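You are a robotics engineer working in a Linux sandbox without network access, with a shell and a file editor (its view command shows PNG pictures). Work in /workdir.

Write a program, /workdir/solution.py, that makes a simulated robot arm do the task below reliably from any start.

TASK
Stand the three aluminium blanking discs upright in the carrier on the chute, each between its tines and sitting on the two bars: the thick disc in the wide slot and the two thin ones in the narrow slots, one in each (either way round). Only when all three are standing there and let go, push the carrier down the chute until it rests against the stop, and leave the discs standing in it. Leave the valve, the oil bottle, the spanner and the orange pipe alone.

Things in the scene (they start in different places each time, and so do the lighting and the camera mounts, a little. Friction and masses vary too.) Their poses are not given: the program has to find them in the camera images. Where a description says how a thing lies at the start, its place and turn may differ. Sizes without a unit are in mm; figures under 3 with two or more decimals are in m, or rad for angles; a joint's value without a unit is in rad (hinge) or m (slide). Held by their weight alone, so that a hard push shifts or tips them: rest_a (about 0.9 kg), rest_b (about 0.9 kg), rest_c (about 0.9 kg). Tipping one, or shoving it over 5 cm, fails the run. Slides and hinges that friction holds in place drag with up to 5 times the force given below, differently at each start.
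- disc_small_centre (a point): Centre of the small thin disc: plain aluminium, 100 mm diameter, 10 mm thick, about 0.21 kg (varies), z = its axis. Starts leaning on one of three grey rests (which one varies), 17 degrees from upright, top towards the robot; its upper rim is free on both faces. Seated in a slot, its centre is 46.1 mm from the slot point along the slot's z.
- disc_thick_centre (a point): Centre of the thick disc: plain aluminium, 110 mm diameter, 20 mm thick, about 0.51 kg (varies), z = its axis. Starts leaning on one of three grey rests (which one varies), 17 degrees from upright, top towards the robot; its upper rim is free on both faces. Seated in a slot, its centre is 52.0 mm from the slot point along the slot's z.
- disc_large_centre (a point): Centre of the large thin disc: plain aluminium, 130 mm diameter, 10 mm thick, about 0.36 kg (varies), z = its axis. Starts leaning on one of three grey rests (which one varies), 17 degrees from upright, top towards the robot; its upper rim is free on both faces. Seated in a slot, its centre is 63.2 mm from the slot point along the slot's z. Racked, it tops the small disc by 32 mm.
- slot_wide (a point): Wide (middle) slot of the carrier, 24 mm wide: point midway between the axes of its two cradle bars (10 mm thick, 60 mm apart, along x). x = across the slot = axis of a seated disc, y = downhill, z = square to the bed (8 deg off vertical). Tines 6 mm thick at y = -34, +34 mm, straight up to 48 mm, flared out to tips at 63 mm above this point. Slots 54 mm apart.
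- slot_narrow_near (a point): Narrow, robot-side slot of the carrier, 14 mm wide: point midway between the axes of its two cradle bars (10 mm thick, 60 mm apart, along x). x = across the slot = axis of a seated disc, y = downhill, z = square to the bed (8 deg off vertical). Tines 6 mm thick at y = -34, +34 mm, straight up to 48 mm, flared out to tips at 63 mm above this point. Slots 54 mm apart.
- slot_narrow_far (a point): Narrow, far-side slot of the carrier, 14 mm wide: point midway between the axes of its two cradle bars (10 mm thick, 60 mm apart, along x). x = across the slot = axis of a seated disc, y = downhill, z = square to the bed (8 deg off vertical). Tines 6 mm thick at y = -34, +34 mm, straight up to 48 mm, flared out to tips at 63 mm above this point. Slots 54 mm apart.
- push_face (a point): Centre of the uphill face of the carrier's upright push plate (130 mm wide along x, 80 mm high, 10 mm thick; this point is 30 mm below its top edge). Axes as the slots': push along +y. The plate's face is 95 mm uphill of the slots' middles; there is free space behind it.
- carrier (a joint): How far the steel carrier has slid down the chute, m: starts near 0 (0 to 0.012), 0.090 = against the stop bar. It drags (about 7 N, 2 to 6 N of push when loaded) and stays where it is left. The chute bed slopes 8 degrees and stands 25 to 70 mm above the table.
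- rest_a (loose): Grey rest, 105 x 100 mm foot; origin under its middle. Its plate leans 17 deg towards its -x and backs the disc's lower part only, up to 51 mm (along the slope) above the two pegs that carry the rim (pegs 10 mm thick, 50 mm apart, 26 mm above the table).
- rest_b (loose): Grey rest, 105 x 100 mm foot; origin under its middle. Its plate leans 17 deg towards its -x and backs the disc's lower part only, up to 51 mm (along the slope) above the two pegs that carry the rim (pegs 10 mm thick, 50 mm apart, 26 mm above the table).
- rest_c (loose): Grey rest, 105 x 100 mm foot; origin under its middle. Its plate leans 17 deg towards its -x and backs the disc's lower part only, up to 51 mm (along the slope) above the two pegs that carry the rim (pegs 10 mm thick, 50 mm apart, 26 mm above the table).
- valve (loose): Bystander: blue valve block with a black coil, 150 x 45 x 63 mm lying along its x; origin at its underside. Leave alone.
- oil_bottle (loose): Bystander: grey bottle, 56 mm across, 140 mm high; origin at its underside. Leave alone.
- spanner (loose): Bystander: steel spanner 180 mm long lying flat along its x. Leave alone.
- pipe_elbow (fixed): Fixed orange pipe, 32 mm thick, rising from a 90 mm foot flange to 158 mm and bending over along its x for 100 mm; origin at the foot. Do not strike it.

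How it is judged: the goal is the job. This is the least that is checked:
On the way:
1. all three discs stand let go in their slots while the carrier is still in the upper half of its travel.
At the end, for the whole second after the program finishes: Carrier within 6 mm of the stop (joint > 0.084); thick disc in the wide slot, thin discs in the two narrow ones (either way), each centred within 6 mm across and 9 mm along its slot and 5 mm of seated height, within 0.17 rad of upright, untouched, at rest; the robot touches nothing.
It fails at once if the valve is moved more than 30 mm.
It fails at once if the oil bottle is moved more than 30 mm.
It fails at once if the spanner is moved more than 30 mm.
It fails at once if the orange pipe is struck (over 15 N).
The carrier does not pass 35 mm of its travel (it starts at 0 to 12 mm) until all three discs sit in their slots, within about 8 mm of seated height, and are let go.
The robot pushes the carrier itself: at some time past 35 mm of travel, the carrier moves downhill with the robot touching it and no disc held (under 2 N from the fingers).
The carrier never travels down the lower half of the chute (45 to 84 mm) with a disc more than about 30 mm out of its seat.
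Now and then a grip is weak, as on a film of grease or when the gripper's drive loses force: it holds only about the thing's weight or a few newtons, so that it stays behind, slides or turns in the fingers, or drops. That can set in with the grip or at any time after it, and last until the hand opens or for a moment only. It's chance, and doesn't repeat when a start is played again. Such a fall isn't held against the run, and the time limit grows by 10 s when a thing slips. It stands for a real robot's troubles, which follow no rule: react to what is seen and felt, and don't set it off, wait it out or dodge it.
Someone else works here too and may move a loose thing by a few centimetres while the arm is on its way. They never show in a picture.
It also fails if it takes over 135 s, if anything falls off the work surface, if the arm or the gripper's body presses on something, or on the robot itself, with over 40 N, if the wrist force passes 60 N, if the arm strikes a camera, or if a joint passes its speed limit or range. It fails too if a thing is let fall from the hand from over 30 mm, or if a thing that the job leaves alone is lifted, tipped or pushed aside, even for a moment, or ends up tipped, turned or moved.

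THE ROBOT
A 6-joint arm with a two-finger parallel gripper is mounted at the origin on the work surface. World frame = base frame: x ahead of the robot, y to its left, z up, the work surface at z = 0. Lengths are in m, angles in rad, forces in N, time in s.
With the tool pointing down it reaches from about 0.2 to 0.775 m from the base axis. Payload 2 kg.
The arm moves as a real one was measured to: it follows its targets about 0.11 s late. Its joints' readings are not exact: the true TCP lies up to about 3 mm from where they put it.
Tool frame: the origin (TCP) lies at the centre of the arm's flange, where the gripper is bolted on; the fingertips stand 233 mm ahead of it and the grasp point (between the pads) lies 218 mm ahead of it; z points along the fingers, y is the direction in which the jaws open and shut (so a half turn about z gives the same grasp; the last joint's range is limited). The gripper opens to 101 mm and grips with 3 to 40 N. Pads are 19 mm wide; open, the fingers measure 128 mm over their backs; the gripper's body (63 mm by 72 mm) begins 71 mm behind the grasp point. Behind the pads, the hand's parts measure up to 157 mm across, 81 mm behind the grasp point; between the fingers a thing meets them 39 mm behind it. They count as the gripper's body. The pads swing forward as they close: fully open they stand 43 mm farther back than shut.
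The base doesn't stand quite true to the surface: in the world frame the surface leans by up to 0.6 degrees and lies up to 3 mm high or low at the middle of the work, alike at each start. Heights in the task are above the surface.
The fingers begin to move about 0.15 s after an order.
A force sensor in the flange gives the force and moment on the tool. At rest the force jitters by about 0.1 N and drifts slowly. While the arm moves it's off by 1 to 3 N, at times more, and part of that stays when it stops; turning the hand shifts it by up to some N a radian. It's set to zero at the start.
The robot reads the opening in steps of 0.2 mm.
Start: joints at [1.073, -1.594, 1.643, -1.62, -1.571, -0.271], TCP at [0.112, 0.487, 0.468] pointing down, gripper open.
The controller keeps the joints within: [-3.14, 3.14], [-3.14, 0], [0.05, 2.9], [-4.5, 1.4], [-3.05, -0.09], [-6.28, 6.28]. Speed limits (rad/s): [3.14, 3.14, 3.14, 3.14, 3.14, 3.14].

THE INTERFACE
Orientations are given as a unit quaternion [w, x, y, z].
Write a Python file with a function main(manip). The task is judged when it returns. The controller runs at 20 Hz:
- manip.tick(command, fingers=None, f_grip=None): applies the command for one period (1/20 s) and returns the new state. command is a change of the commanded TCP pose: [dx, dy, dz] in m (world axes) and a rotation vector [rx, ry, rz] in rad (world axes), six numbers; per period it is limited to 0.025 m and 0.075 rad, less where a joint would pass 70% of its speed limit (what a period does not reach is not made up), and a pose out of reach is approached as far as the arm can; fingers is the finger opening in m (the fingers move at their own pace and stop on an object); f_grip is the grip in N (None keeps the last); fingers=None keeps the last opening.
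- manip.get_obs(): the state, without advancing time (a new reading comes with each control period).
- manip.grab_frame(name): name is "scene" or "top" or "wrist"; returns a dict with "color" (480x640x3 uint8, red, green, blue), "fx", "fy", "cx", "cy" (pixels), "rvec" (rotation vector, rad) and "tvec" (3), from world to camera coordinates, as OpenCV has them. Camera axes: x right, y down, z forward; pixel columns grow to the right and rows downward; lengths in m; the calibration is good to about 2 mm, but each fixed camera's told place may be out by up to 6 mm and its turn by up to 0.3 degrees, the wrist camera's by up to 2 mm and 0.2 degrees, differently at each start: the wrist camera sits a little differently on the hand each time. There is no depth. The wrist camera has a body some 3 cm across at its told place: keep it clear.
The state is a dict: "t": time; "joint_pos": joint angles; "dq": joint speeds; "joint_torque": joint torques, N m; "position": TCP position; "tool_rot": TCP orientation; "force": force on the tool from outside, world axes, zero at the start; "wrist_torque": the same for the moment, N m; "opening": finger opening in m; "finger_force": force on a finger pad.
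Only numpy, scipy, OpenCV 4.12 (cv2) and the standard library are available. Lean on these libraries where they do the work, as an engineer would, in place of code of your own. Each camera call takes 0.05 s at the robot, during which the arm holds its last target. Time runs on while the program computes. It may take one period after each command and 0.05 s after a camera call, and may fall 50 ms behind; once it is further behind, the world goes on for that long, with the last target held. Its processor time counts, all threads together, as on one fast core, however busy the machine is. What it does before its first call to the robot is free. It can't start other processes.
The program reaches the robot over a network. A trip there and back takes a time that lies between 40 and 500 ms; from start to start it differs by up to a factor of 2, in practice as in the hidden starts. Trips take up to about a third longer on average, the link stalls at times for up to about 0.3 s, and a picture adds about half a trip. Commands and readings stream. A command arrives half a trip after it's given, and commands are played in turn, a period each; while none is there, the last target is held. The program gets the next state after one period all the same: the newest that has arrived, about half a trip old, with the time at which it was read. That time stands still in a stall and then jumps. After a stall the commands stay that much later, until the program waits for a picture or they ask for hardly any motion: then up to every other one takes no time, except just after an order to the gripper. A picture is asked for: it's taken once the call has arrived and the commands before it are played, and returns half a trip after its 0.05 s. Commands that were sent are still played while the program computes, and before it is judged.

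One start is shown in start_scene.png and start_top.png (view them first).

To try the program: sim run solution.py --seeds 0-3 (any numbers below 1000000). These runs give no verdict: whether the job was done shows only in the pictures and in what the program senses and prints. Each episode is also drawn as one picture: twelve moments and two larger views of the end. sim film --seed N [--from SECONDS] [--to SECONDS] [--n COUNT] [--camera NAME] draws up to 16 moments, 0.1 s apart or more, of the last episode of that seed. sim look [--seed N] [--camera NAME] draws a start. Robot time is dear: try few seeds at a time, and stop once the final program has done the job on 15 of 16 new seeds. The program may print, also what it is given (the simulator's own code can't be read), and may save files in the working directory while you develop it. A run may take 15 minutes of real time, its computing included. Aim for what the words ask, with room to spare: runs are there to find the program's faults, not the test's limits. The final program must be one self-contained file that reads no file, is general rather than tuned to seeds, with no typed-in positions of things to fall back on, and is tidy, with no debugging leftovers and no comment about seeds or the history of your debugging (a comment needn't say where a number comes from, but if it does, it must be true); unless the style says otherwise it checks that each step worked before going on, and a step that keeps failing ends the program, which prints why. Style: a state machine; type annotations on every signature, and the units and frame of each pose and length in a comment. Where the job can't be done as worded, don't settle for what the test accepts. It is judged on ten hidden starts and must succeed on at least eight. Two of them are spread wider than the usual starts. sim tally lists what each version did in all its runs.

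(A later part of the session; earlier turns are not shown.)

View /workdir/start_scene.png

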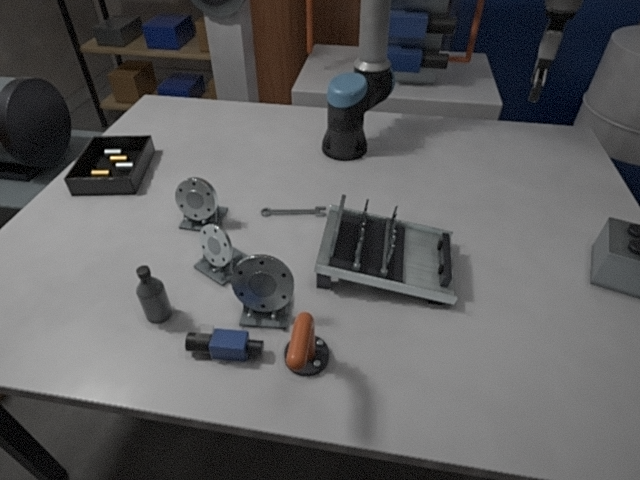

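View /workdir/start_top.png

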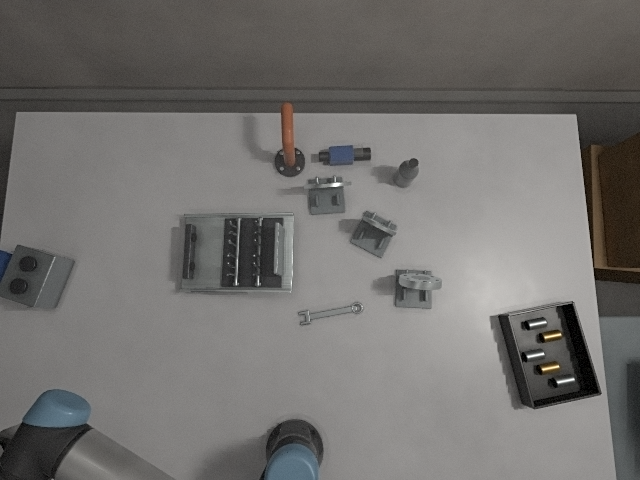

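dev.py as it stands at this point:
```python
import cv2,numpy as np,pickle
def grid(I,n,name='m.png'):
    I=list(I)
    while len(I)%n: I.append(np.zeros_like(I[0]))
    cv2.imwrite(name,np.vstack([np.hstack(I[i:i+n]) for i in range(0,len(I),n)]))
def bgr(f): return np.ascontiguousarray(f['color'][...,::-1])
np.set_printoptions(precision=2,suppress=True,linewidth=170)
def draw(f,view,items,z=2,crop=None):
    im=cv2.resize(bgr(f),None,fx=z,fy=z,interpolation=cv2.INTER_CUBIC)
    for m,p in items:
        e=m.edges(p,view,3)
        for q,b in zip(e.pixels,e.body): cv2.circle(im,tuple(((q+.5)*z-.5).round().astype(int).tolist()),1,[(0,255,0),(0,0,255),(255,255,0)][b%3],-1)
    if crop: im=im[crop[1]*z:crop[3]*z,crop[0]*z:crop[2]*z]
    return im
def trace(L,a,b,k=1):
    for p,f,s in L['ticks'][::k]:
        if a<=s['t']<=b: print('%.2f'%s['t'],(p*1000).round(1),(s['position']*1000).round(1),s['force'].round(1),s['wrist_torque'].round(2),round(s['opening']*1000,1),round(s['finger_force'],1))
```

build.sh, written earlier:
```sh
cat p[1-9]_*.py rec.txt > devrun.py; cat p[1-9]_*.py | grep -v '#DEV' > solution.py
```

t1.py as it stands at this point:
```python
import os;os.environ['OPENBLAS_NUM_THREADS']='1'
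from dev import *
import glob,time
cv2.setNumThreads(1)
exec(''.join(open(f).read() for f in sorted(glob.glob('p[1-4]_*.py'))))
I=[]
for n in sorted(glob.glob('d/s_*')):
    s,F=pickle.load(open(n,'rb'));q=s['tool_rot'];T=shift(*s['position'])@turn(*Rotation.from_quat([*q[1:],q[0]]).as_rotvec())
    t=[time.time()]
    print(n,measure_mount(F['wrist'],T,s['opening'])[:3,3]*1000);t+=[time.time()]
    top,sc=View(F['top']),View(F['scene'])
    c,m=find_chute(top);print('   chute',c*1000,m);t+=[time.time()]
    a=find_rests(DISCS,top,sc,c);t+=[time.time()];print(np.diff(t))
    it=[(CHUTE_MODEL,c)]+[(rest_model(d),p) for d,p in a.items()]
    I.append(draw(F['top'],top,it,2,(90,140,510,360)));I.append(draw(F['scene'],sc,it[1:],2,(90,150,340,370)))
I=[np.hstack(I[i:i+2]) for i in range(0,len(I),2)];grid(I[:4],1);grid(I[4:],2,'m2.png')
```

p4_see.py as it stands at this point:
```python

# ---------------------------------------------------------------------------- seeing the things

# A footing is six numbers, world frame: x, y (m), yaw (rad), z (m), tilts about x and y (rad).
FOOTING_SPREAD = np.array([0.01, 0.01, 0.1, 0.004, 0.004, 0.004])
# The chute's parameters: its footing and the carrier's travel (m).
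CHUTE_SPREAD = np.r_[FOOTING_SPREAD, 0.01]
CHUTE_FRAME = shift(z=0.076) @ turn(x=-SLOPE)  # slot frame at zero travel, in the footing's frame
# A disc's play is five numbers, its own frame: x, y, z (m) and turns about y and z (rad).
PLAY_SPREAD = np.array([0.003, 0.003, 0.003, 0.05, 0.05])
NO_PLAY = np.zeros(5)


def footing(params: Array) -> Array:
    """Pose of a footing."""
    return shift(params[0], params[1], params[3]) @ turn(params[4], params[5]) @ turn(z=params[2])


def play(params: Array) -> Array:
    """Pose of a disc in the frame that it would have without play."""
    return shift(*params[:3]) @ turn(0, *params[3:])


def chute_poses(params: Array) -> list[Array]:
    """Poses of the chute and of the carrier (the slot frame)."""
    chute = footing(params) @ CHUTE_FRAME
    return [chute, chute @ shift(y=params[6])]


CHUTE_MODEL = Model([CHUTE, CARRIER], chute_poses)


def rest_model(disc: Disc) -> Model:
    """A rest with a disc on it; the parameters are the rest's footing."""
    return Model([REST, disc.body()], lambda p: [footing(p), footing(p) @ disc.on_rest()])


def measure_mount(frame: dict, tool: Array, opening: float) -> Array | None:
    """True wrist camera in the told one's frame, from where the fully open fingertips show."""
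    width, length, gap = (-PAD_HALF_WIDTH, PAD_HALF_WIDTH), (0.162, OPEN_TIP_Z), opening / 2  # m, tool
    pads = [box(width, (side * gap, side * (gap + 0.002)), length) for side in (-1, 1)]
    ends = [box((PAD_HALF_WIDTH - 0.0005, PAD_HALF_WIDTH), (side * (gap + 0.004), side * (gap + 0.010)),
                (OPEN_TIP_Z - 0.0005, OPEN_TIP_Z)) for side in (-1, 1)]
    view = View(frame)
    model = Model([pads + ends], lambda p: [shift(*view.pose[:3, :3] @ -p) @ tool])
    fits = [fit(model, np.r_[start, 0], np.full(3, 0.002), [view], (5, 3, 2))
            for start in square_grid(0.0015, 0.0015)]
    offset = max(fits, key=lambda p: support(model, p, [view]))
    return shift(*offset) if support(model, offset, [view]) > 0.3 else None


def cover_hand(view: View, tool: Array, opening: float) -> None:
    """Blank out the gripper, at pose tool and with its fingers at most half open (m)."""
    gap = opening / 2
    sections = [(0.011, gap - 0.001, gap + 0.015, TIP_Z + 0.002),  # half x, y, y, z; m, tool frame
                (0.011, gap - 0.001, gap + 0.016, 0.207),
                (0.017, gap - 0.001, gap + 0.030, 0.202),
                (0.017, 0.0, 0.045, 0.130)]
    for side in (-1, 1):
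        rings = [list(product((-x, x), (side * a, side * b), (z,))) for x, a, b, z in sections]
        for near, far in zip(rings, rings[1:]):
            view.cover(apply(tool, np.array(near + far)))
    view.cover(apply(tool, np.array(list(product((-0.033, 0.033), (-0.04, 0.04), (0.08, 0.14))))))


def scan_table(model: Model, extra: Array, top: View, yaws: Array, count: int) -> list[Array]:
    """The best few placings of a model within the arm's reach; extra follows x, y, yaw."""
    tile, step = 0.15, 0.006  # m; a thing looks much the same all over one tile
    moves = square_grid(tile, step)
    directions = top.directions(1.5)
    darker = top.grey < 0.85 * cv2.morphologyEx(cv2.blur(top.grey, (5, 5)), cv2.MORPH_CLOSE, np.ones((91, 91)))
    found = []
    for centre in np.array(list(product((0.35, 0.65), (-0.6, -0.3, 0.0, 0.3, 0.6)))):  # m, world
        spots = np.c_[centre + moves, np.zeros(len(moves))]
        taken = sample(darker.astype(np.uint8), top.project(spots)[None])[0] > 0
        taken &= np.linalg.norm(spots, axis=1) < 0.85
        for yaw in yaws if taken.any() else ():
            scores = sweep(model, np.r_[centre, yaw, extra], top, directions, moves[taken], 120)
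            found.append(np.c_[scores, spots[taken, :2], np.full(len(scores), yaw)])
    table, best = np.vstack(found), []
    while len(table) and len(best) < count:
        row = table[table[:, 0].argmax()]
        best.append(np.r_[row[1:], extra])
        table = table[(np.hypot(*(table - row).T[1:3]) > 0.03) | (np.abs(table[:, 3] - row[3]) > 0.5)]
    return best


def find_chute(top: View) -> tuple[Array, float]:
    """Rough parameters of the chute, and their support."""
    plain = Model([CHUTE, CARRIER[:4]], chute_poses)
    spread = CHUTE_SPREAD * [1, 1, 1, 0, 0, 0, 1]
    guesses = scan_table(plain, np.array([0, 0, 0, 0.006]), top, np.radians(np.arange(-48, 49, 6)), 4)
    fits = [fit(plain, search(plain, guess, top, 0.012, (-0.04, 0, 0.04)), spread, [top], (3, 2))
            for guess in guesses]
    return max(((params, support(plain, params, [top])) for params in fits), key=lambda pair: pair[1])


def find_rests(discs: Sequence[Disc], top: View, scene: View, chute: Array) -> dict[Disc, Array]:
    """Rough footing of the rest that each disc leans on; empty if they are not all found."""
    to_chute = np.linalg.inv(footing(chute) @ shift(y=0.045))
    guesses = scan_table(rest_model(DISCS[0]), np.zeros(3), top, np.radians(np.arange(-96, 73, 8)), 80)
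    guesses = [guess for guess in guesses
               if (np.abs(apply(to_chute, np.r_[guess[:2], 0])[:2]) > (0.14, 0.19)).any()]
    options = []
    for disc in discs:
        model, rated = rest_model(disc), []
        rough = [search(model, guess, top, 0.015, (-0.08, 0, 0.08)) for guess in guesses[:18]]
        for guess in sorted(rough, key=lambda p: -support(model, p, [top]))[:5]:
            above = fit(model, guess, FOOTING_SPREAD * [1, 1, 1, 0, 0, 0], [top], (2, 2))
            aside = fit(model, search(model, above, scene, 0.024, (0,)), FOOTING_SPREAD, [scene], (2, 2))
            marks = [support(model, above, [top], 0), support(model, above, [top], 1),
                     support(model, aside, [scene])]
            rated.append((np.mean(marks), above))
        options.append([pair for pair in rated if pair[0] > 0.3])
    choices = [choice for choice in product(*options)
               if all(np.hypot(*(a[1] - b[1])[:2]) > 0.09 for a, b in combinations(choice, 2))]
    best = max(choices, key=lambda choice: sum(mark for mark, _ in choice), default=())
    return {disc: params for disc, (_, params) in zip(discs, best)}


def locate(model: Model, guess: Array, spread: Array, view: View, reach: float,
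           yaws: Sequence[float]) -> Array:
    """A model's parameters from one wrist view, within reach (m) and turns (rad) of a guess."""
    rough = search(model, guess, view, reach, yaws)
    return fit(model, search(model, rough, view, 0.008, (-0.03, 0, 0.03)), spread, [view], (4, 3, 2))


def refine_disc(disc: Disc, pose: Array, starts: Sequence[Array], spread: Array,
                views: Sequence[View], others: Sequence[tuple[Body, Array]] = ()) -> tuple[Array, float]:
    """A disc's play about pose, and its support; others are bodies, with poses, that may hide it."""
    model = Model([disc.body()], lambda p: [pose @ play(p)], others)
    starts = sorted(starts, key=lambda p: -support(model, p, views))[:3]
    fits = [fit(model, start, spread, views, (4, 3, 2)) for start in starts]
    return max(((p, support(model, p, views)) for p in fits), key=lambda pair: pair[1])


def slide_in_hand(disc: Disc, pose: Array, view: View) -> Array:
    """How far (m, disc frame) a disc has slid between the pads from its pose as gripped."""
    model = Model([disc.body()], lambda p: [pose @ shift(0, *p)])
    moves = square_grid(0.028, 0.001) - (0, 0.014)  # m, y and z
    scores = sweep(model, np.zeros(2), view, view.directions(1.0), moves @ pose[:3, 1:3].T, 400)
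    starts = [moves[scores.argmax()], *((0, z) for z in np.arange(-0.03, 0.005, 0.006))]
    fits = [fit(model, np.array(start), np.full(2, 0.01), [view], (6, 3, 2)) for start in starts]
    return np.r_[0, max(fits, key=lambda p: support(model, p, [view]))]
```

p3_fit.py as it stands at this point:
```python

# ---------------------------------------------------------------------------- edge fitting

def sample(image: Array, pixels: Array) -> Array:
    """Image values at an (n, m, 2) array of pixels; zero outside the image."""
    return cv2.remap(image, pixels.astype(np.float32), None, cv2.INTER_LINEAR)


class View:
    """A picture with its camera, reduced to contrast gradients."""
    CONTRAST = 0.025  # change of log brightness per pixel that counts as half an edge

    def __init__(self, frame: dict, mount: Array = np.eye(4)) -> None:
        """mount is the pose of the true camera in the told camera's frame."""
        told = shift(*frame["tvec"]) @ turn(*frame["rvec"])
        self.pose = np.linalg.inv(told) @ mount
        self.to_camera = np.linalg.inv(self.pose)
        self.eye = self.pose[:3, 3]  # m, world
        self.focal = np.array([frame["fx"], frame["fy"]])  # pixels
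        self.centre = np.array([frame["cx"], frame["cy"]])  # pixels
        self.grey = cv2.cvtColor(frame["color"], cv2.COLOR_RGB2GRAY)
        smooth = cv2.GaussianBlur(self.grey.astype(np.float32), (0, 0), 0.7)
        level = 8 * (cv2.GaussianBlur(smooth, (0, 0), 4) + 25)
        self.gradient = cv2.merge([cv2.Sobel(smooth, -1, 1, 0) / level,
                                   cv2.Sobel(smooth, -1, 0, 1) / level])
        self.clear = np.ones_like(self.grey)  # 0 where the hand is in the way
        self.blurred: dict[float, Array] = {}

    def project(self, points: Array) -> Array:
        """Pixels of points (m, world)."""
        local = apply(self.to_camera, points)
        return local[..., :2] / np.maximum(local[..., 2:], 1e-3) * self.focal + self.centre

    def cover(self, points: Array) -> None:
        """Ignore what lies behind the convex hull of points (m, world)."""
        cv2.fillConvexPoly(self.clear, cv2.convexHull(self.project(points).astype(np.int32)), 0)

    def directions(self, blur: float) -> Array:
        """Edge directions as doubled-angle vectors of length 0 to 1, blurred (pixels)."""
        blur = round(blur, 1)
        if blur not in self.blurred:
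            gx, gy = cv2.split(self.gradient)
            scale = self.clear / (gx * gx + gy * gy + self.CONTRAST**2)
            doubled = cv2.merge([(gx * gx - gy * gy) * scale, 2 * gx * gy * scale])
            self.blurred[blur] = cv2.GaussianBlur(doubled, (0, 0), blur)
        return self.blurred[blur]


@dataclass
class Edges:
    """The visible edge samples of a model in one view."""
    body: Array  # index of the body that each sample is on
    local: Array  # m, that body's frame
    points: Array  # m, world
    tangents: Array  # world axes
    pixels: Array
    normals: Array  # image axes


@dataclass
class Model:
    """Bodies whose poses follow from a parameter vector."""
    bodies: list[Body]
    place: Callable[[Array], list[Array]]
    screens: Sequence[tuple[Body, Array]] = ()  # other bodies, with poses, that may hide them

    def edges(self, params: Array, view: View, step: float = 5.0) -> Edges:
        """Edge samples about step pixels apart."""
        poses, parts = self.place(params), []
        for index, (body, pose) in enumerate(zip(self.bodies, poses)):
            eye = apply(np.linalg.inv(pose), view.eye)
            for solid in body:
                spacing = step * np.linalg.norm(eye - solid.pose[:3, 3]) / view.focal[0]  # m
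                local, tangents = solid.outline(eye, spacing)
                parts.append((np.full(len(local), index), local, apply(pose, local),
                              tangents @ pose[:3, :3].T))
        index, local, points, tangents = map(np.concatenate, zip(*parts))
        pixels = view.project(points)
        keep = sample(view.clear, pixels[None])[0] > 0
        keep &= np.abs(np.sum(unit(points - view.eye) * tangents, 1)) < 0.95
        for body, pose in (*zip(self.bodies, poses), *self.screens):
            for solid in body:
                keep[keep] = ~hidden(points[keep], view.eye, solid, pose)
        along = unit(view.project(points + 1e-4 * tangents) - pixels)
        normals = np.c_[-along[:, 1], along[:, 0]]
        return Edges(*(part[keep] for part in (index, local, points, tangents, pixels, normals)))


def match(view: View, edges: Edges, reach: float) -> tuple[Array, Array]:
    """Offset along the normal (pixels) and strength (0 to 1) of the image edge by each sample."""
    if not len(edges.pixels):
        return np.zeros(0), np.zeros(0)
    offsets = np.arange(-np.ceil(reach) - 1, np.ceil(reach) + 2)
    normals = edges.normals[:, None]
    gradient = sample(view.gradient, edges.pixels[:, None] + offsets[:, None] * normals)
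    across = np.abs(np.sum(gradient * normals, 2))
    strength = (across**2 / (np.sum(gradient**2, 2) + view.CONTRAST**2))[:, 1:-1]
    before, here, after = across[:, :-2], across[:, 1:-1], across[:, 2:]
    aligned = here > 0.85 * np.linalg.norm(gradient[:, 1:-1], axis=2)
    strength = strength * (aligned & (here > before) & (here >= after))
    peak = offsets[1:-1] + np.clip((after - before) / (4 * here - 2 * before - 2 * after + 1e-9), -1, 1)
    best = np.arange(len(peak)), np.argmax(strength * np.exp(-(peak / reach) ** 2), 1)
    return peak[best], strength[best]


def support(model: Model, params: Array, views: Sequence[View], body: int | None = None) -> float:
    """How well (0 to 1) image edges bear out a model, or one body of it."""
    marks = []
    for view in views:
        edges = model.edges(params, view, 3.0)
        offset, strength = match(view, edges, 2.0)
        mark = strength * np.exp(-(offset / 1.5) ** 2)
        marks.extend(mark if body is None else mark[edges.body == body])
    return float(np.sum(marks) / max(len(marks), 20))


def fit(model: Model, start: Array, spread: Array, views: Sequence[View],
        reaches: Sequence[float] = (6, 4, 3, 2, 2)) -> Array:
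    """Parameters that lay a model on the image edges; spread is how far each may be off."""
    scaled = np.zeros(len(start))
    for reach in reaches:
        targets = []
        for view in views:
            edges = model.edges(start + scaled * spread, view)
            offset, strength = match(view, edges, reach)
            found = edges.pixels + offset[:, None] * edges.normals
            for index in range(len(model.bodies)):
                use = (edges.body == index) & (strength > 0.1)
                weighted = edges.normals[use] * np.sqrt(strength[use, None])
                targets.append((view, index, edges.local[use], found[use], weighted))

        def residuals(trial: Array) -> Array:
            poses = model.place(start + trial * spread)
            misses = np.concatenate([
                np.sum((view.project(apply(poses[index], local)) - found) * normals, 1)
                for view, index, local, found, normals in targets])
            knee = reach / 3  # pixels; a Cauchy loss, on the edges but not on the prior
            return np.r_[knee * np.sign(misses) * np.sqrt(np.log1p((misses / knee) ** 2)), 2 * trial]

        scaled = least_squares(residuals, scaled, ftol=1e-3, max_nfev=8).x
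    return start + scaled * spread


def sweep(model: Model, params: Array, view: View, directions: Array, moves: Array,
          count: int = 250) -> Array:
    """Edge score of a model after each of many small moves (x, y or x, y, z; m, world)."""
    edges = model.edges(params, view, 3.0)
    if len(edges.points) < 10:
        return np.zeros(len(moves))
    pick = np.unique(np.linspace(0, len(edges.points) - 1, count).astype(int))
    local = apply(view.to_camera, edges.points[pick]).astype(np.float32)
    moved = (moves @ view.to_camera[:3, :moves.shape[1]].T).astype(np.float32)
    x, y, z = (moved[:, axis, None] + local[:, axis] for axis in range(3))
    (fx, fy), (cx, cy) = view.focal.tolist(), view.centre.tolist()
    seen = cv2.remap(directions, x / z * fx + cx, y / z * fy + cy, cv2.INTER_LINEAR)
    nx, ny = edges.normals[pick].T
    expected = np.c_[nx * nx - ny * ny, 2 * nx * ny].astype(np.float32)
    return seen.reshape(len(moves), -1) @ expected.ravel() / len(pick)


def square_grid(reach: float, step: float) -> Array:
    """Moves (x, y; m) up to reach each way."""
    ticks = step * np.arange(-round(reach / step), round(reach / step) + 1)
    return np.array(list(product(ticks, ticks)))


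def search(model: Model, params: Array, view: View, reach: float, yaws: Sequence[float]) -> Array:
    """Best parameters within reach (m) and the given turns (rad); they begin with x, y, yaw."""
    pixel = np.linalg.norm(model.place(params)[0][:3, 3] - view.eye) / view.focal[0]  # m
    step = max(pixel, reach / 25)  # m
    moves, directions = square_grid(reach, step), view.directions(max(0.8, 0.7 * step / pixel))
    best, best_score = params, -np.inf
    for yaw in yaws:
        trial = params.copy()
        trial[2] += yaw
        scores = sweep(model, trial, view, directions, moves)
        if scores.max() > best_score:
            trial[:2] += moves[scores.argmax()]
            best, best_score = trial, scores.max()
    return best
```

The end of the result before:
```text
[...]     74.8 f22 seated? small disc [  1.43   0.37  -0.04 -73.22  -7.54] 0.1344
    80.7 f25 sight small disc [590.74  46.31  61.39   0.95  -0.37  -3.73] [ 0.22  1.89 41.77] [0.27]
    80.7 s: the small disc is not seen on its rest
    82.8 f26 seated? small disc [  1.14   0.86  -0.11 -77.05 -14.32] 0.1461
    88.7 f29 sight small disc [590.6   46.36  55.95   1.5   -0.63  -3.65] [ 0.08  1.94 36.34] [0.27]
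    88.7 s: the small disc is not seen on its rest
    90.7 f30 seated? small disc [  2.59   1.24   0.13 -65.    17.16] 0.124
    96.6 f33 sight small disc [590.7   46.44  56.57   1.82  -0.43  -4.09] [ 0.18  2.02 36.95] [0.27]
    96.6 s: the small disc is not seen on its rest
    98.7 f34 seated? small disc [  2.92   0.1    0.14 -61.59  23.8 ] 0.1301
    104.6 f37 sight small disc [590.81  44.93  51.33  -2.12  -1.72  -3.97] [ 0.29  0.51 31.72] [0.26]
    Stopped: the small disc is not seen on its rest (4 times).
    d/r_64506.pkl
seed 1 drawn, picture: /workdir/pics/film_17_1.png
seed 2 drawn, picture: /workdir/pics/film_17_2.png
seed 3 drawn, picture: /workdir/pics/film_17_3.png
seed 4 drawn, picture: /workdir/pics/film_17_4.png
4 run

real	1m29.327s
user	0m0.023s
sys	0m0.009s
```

```bash
cd /workdir; cat > off.py <<'E'
import os;os.environ['OPENBLAS_NUM_THREADS']='1'
from dev import *
import glob,time
cv2.setNumThreads(1)
exec(open('solution.py').read())
class Run:
    def __init__(s,k):
        s.L=L=pickle.load(open('d/r_%s.pkl'%k,'rb'));st=L['ticks'][0][2]
        q=st['tool_rot'];T=shift(*st['position'])@turn(*Rotation.from_quat([*q[1:],q[0]]).as_rotvec())
        s.mount=measure_mount(L['frames'][0][1],T,st['opening']);s.tic=View(L['frames'][0][1],s.mount).to_camera@T
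    def f(s,i): return s.L['frames'][i][1]
    def v(s,i):
        v=View(s.f(i),s.mount);v.tool=v.pose@s.tic;cover_hand(v,v.tool,s.L['ticks'][s.L['frames'][i][2]][2]['opening']);return v
    def ev(s,*n): return [(i,a) for _,i,a in s.L['say'] if isinstance(a[0],str) and a[0] in n]
E
cat > t2.py <<'E'
from off import *
r=Run(64506);trace(r.L,16.2,18)
I=[]
for i,d in ((7,0),(8,0),(12,1),(13,1),(17,2),(18,2)):
    v=r.v(i);d=DISCS[d];P=v.tool@np.linalg.inv(grip_on(d));m=Model([d.body()],lambda p:[P@shift(*p)])
    I.append(draw(r.f(i),v,[(m,np.zeros(3))],4,(325,105,410,380)))
for i,d in ((7,0),(8,0),(12,1),(13,1),(17,2),(18,2)):I.append(draw(r.f(i),v,[],4,(325,105,410,380)))
grid(I,6)
E
python3 t2.py
```

View /workdir/m.png

```text
16.23 [491.1  64.5 478.4] [514.   43.7 357.6] [-0.8 -0.7 -3.4] [-0.01  0.72 -0.01] 9.0 34.5
16.27 [497.9  76.2 482.2] [510.5  43.7 369.7] [ 0.7 -0.5 -2.7] [ 0.    0.66 -0.01] 9.0 34.5
16.31 [506.4  89.6 484. ] [507.5  43.6 379.4] [ 1.  -1.3 -4.3] [ 0.   0.7 -0. ] 9.0 34.5
16.33 [515.9 104.  484.8] [505.2  43.6 387. ] [ 1.5 -0.4 -4.4] [-0.01  0.73 -0.01] 9.0 34.5
16.42 [525.6 118.5 485.4] [497.3  43.7 413.6] [ 0.   0.1 -2.5] [-0.07  0.75 -0.02] 9.0 34.5
16.48 [535.3 133.1 486. ] [491.6  44.8 434.6] [-1.5 -0.8 -0.3] [-0.12  0.76 -0.03] 9.0 34.5
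16.53 [545.  147.6 486.5] [488.8  47.  448.9] [-0.2 -2.8 -1.9] [-0.19  0.79 -0.06] 9.0 34.5
16.58 [554.7 162.2 487.1] [487.9  51.2 461. ] [ 0.5 -5.6 -2.8] [-0.23  0.8  -0.08] 9.0 34.5
16.62 [564.4 176.7 487.7] [488.7  55.4 467.5] [ 1.1 -3.8 -2.4] [-0.25  0.83 -0.08] 9.0 34.5
16.66 [574.1 191.3 488.2] [491.3  62.1 474. ] [ 0.3 -2.6 -1.8] [-0.22  0.77 -0.06] 9.0 34.5
16.71 [583.8 205.8 488.8] [496.7  72.4 479.3] [ 0.7 -2.7 -2.2] [-0.2   0.72 -0.07] 9.0 34.5
16.78 [593.5 220.4 489.4] [508.2  91.  483.5] [-0.1 -1.8 -1.3] [-0.08  0.63 -0.03] 9.0 34.5
16.83 [603.  234.7 489.6] [517.2 104.8 484.8] [-1.5 -0.2 -0.7] [-0.04  0.56 -0.02] 9.0 34.6
16.87 [611.9 247.9 488.8] [523.5 114.2 485.3] [ 0.1  0.9 -2.3] [-0.02  0.53 -0.01] 9.0 34.6
16.89 [619.6 259.  485.7] [528.3 121.4 485.7] [ 0.1  0.2 -1.8] [-0.    0.51 -0.01] 9.0 34.6
16.98 [625.5 267.1 479.5] [544.4 145.6 486.7] [ 0.5 -1.4 -2.2] [0.01 0.41 0.  ] 9.0 34.6
17.03 [629.3 271.9 469.8] [555.8 162.6 487.4] [ 4. -0. -1.] [0.03 0.36 0.  ] 9.0 34.6
17.07 [631.4 273.6 457.2] [563.9 174.7 487.9] [ 1.5  0.  -1.7] [0.03 0.31 0.01] 9.0 34.5
17.12 [632.  273.2 443.2] [572.  186.9 488.3] [-1.4 -1.1 -2.6] [ 0.01  0.29 -0.  ] 9.0 34.5
17.14 [632.  271.7 430.1] [576.8 194.2 488.6] [ 0.5 -0.1 -2.5] [ 0.01  0.25 -0.02] 9.0 34.5
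17.19 [631.8 270.3 419.6] [586.5 208.7 489.2] [ 1.1  0.6 -1. ] [0.03 0.21 0.  ] 9.0 34.5
17.27 [631.6 269.3 412.6] [602.3 232.3 489.4] [ 1.1 -0.9 -1. ] [0.14 0.07 0.02] 9.0 34.5
17.32 [631.5 268.7 408.7] [610.8 245.1 488.1] [2.4 2.6 0.8] [ 0.23 -0.03  0.03] 9.0 34.5
17.36 [631.4 268.5 407.1] [615.8 252.6 486. ] [1.4 1.6 0.7] [ 0.26 -0.05  0.02] 9.0 34.5
17.41 [631.4 268.4 406.7] [622.1 261.7 480.6] [ 1.2  0.2 -0.1] [ 0.3  -0.1   0.01] 9.0 34.6
17.48 [631.4 268.4 406.7] [628.3 269.8 466.8] [ 2.2  1.2 -1.1] [ 0.29 -0.1   0.02] 9.0 34.5
17.52 [631.4 268.4 406.7] [630.3 271.7 456.8] [-0.   2.9 -1.1] [ 0.25 -0.1   0.01] 9.0 34.5
17.57 [631.4 268.4 406.7] [631.5 272.2 444.1] [ 2.2  1.5 -1.4] [ 0.13 -0.11  0.01] 9.0 34.5
17.62 [631.4 268.4 406.7] [631.9 271.5 431.9] [ 0.5 -0.9 -3.1] [ 0.06 -0.06  0.01] 9.0 34.5
```

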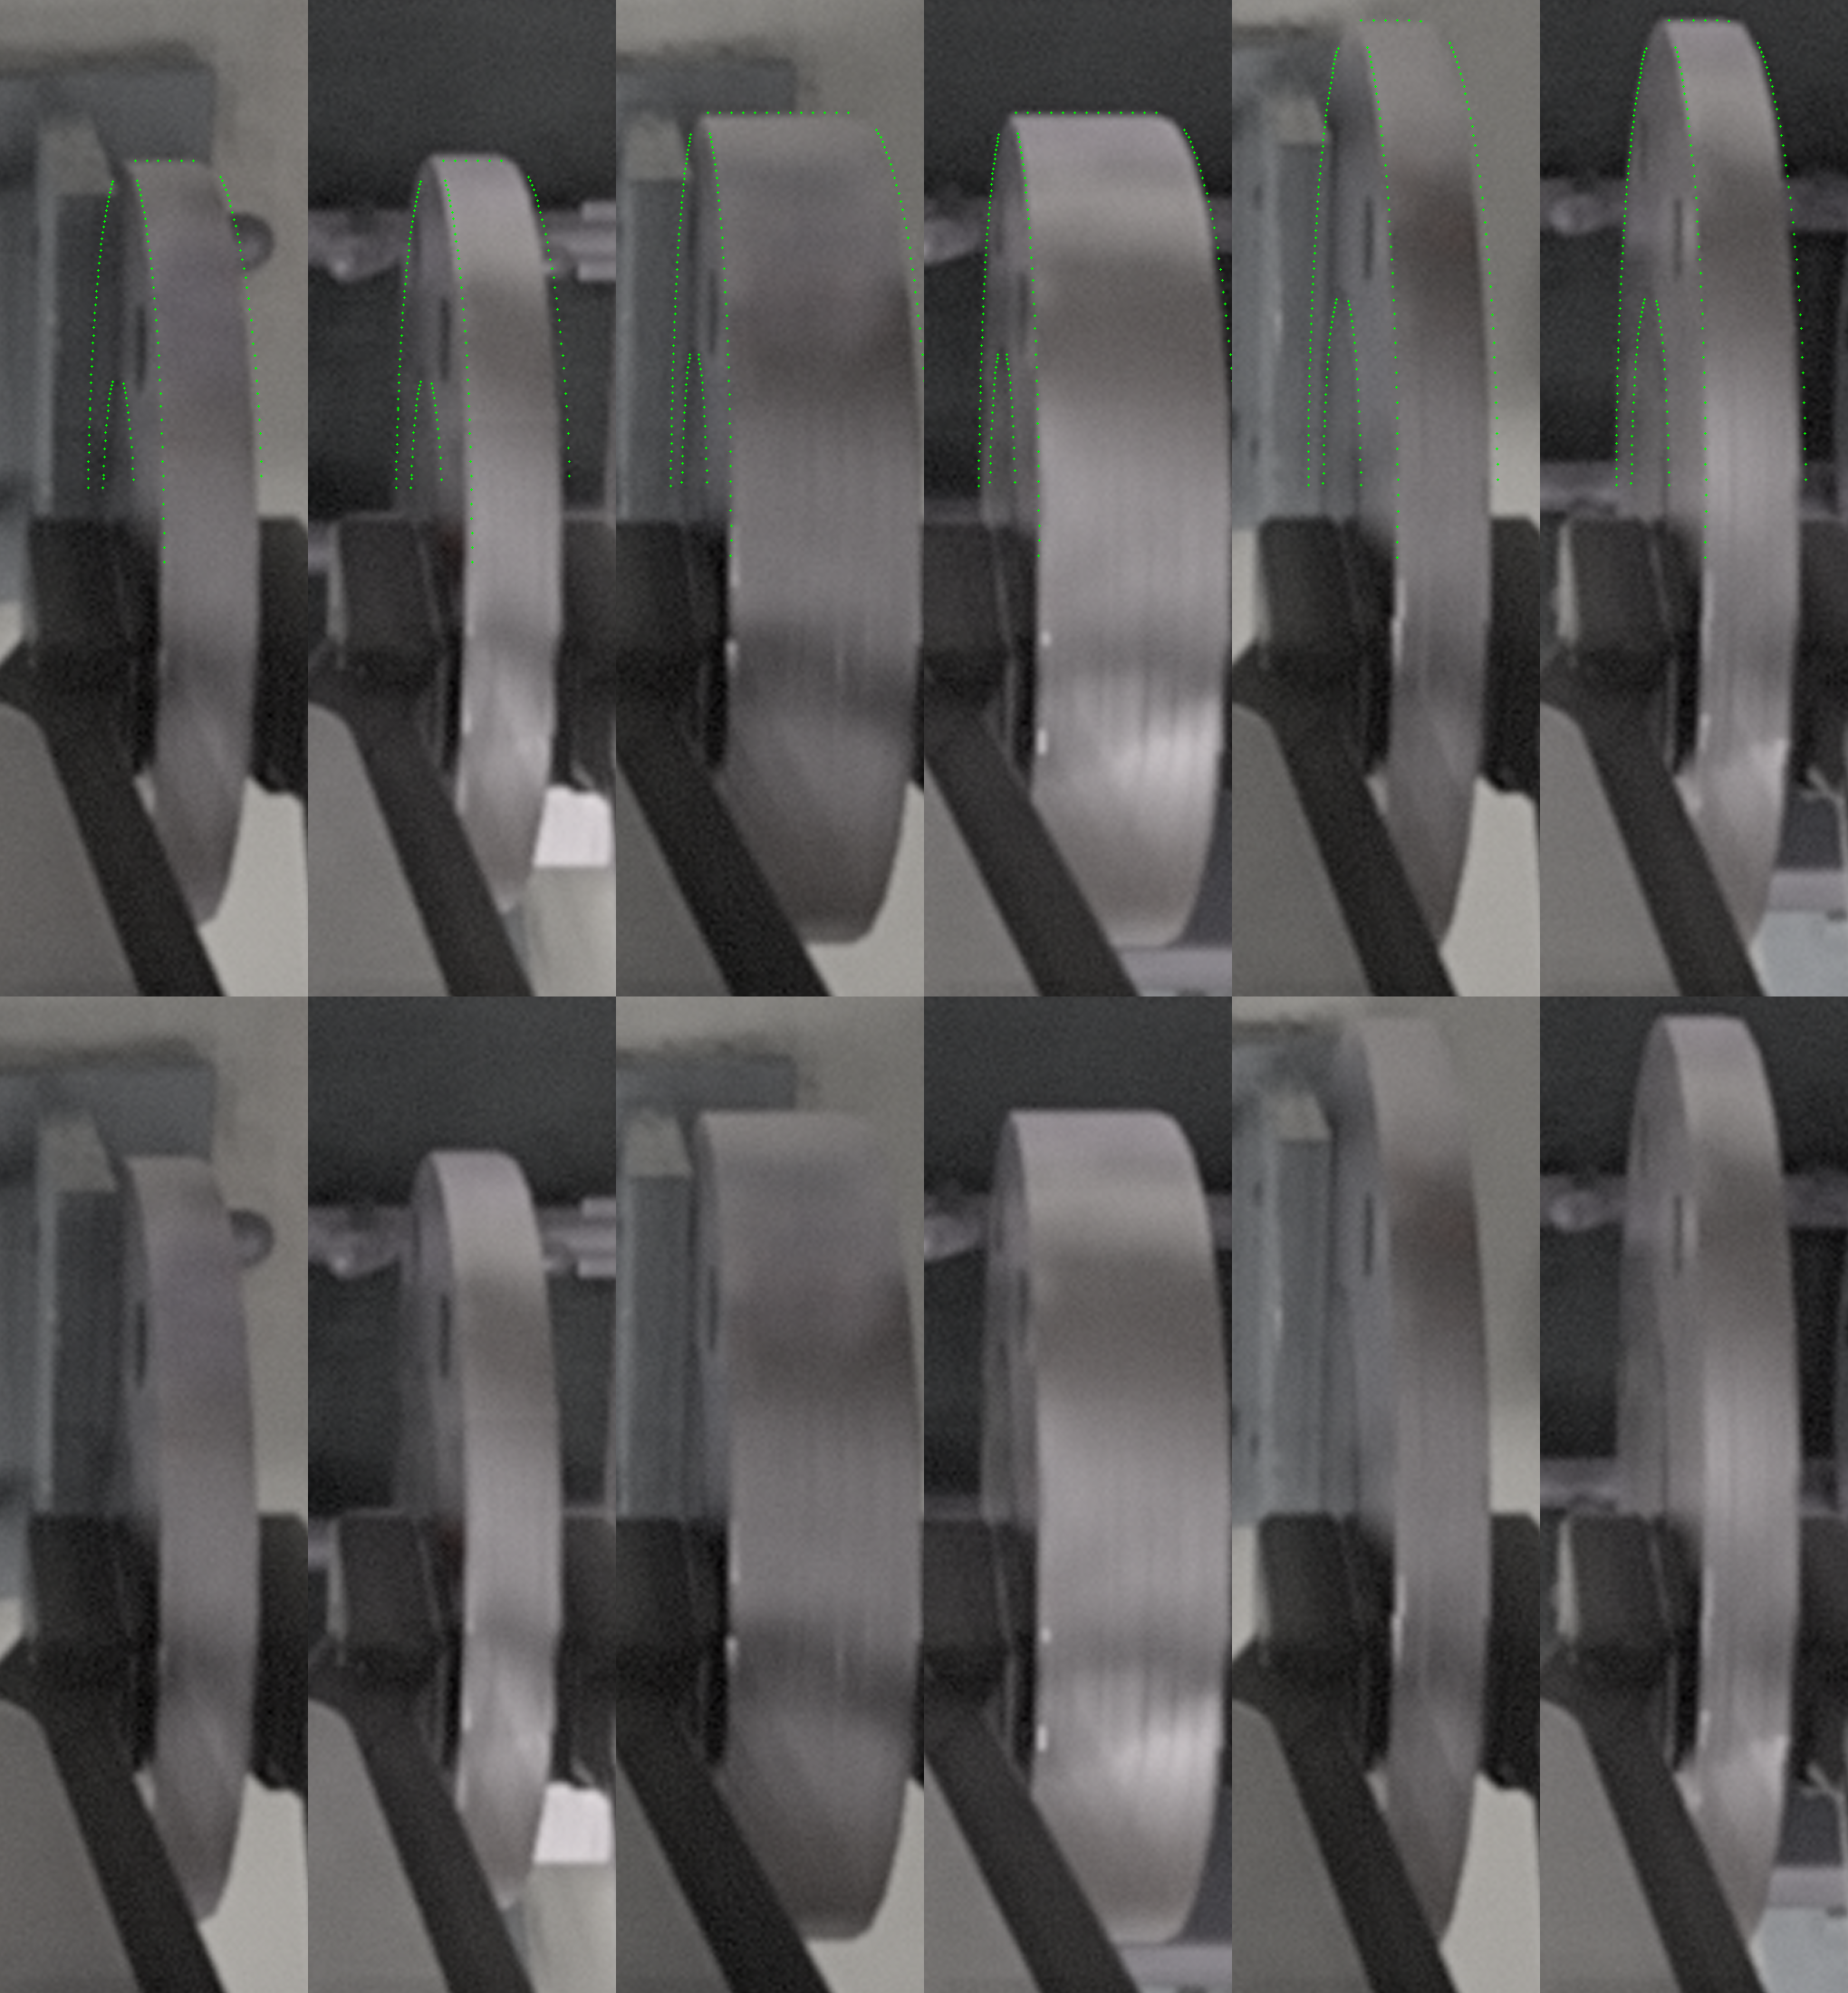

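```bash
cd /workdir; python3 - <<'E'
s=open('p4_see.py').read()
a,b=s.index("def cover_hand"),s.index("def scan_table")
s=s[:a]+'''def cover_hand(view: View, tool: Array, opening: float, sides: Sequence[int] = (-1, 1)) -> None:
    """Blank out the gripper at pose tool, at most half open (m); sides are its fingers' signs of y."""
    gap = opening / 2
    # Fingertip, inner link and outer link, each by its two ends: half x, y, y, z; m, tool frame.
    parts = [((0.010, gap, gap + 0.015, TIP_Z + 0.001), (0.010, gap, gap + 0.016, 0.198)),
             ((0.008, gap + 0.002, gap + 0.016, 0.200), (0.008, 0.001, 0.016, 0.130)),
             ((0.016, gap + 0.008, gap + 0.028, 0.196), (0.016, 0.010, 0.042, 0.120))]
    for side, ends in product(sides, parts):
        corners = [list(product((-x, x), (side * a, side * b), (z,))) for x, a, b, z in ends]
        view.cover(apply(tool, np.vstack(corners)))
    view.cover(apply(tool, np.array(list(product((-0.022, 0.022), (-0.03, 0.03), (0.08, 0.13))))))


'''+s[b:]
a=s.index("def slide_in_hand")
s=s[:a]+'''def slide_in_hand(disc: Disc, pose: Array, view: View) -> Array:
    """How far (m, disc frame) a disc has slid between the pads from its pose as gripped."""
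    model = Model([disc.body()], lambda p: [pose @ shift(*p)])
    moves = np.insert(square_grid(0.028, 0.001) - (0, 0.014), 0, 0, axis=1)  # m, disc frame
    scores = sweep(model, np.zeros(3), view, view.directions(1.0), moves @ pose[:3, :3].T, 400)
    starts = [moves[scores.argmax()], *(z * UP for z in np.arange(-0.03, 0.005, 0.005))]
    fits = [fit(model, start, np.array([0.001, 0.01, 0.01]), [view], (6, 3, 2)) for start in starts]
    return max(fits, key=lambda p: support(model, p, [view]))

'''
open('p4_see.py','w').write(s)
E
sed -i 's/tangents, 1)) < 0.95/tangents, 1)) < 0.98/' p3_fit.py; sh build.sh
cat > t2.py <<'E'
from off import *
I=[]
for k in (5591,30613,18722,64506):
  r=Run(k);T=[a[1] for _,a in r.ev('touch')]
  for n,(i,a) in enumerate(r.ev('lift','entry')):
    v=r.v(i);d=DISCS[n//2];P=v.tool@np.linalg.inv(grip_on(d));m=Model([d.body()],lambda p:[P@shift(*p)])
    v.clear[:]=1;cover_hand(v,v.tool,d.thickness,(-1,));t=time.time()
    p=slide_in_hand(d,P,v);print(k,a[0],d.name,p*1000,round(support(m,p,[v]),2),'felt %.1f'%(a[1][2]-T[n//2]) if n%2 else '',round(time.time()-t,2))
    if k==64506:I.append(draw(r.f(i),v,[(m,p)],4,(330,105,410,380)))
J=[]
for i in (8,11,20):
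    im=bgr(r.f(i));cv2.drawContours(im,cv2.findContours(1-r.v(i).clear,cv2.RETR_LIST,1)[0],-1,(0,255,0));J.append(im)
cv2.imwrite('m.png',np.vstack([np.hstack(I),np.hstack(J)]));trace(r.L,15.5,16.25)
E
python3 t2.py
```

View /workdir/m.png

```text
5591 lift small disc [ 0.22 -1.02 -3.03] 0.59  0.08
5591 entry small disc [ 0.18 -0.82 -2.58] 0.74 felt -0.2 0.07
5591 lift thick disc [ 0.05 -0.73 -1.95] 0.57  0.08
5591 entry thick disc [ 0.63 -0.97 -4.95] 0.62 felt 1.4 0.08
5591 lift large disc [ 0.2  -1.05 -4.82] 0.52  0.07
5591 entry large disc [ 0.59 -0.85 -6.8 ] 0.67 felt -0.4 0.07
30613 lift small disc [ 0.41 -1.   -2.7 ] 0.57  0.08
30613 entry small disc [ 0.35 -0.66 -2.31] 0.68 felt 1.0 0.07
30613 lift thick disc [ 0.67 -1.67 -3.56] 0.56  0.08
30613 entry thick disc [ 0.6  -0.75 -2.81] 0.66 felt 2.2 0.08
30613 lift large disc [ 0.45 -0.36 -3.57] 0.48  0.08
30613 entry large disc [ 0.7  -0.3  -4.07] 0.73 felt 1.8 0.09
18722 lift small disc [ 0.02 -0.6  -2.83] 0.6  0.06
18722 entry small disc [ 0.21 -0.6  -2.91] 0.62 felt 0.3 0.06
18722 lift thick disc [ 0.31 -1.35 -3.5 ] 0.59  0.07
18722 entry thick disc [ 0.08 -0.43 -1.85] 0.64 felt 1.6 0.07
18722 lift large disc [ 0.68 -1.77 -6.51] 0.57  0.07
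18722 entry large disc [ 0.54 -0.67 -5.26] 0.68 felt 1.3 0.08
64506 lift small disc [-0.13 -0.56 -2.52] 0.56  0.07
64506 entry small disc [-0.04 -0.81 -5.67] 0.71 felt -3.3 0.08
64506 lift thick disc [ 0.08 -1.01 -3.17] 0.58  0.08
64506 entry thick disc [ 0.24 -0.99 -2.91] 0.78 felt 1.3 0.09
64506 lift large disc [ 0.3  -1.37 -5.08] 0.53  0.08
64506 entry large disc [ 0.38 -0.94 -4.99] 0.73 felt 1.0 0.08
15.51 [526.   44.  318.2] [526.   44.  317.7] [ 0.8 -1.  -3.2] [-0.01  0.7  -0.02] 9.3 25.8
15.58 [525.5  44.  319.7] [526.   44.  317.7] [ 0.8 -0.8 -3. ] [-0.    0.71 -0.  ] 9.3 25.8
15.63 [524.4  44.  323.3] [526.   44.  317.7] [ 0.6 -0.9 -3. ] [-0.01  0.72 -0.01] 9.3 25.8
15.68 [522.3  43.9 330. ] [526.   44.  317.7] [ 0.9 -1.  -2.9] [-0.02  0.71 -0.01] 9.3 25.8
15.73 [519.3  43.9 340.1] [526.   44.  317.7] [ 0.8 -0.8 -3.2] [ 0.    0.73 -0.01] 9.3 25.8
15.78 [515.2  43.9 353.1] [526.   44.  317.7] [ 0.7 -0.9 -2.8] [-0.01  0.71 -0.01] 9.3 25.8
15.83 [510.6  43.8 368.4] [526.   44.  317.7] [ 1.4 -0.6 -2.3] [ 0.02  0.48 -0.  ] 9.3 26.0
15.88 [505.5  43.7 384.8] [526.   44.  317.7] [ 0.5 -1.4 -2.3] [-0.    0.69 -0.  ] 9.6 14.7
15.92 [500.4  43.7 401.5] [526.   44.  317.8] [ 0.8 -0.9 -2.9] [-0.    0.71 -0.01] 9.6 12.5
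15.96 [495.3  43.7 418.2] [525.8  44.  318.3] [ 1.2 -0.6 -3.9] [-0.01  0.7  -0.01] 9.0 34.5
15.98 [490.6  44.  434.4] [525.6  44.  318.9] [ 0.6 -1.  -4.2] [-0.01  0.73 -0.  ] 9.0 34.5
16.07 [487.1  45.6 449.4] [523.7  43.9 325.2] [ 0.7 -1.5 -4.4] [-0.01  0.47 -0.01] 9.0 34.5
16.10 [485.6  49.2 462.1] [522.7  43.9 328.4] [ 1.3 -0.7 -4.7] [ 0.01  0.5  -0.  ] 9.0 34.5
16.13 [486.9  55.4 471.9] [521.1  43.9 333.9] [ 1.4 -0.7 -5.1] [ 0.    0.59 -0.01] 9.0 34.5
16.23 [491.1  64.5 478.4] [514.   43.7 357.6] [-0.8 -0.7 -3.4] [-0.01  0.72 -0.01] 9.0 34.5
```

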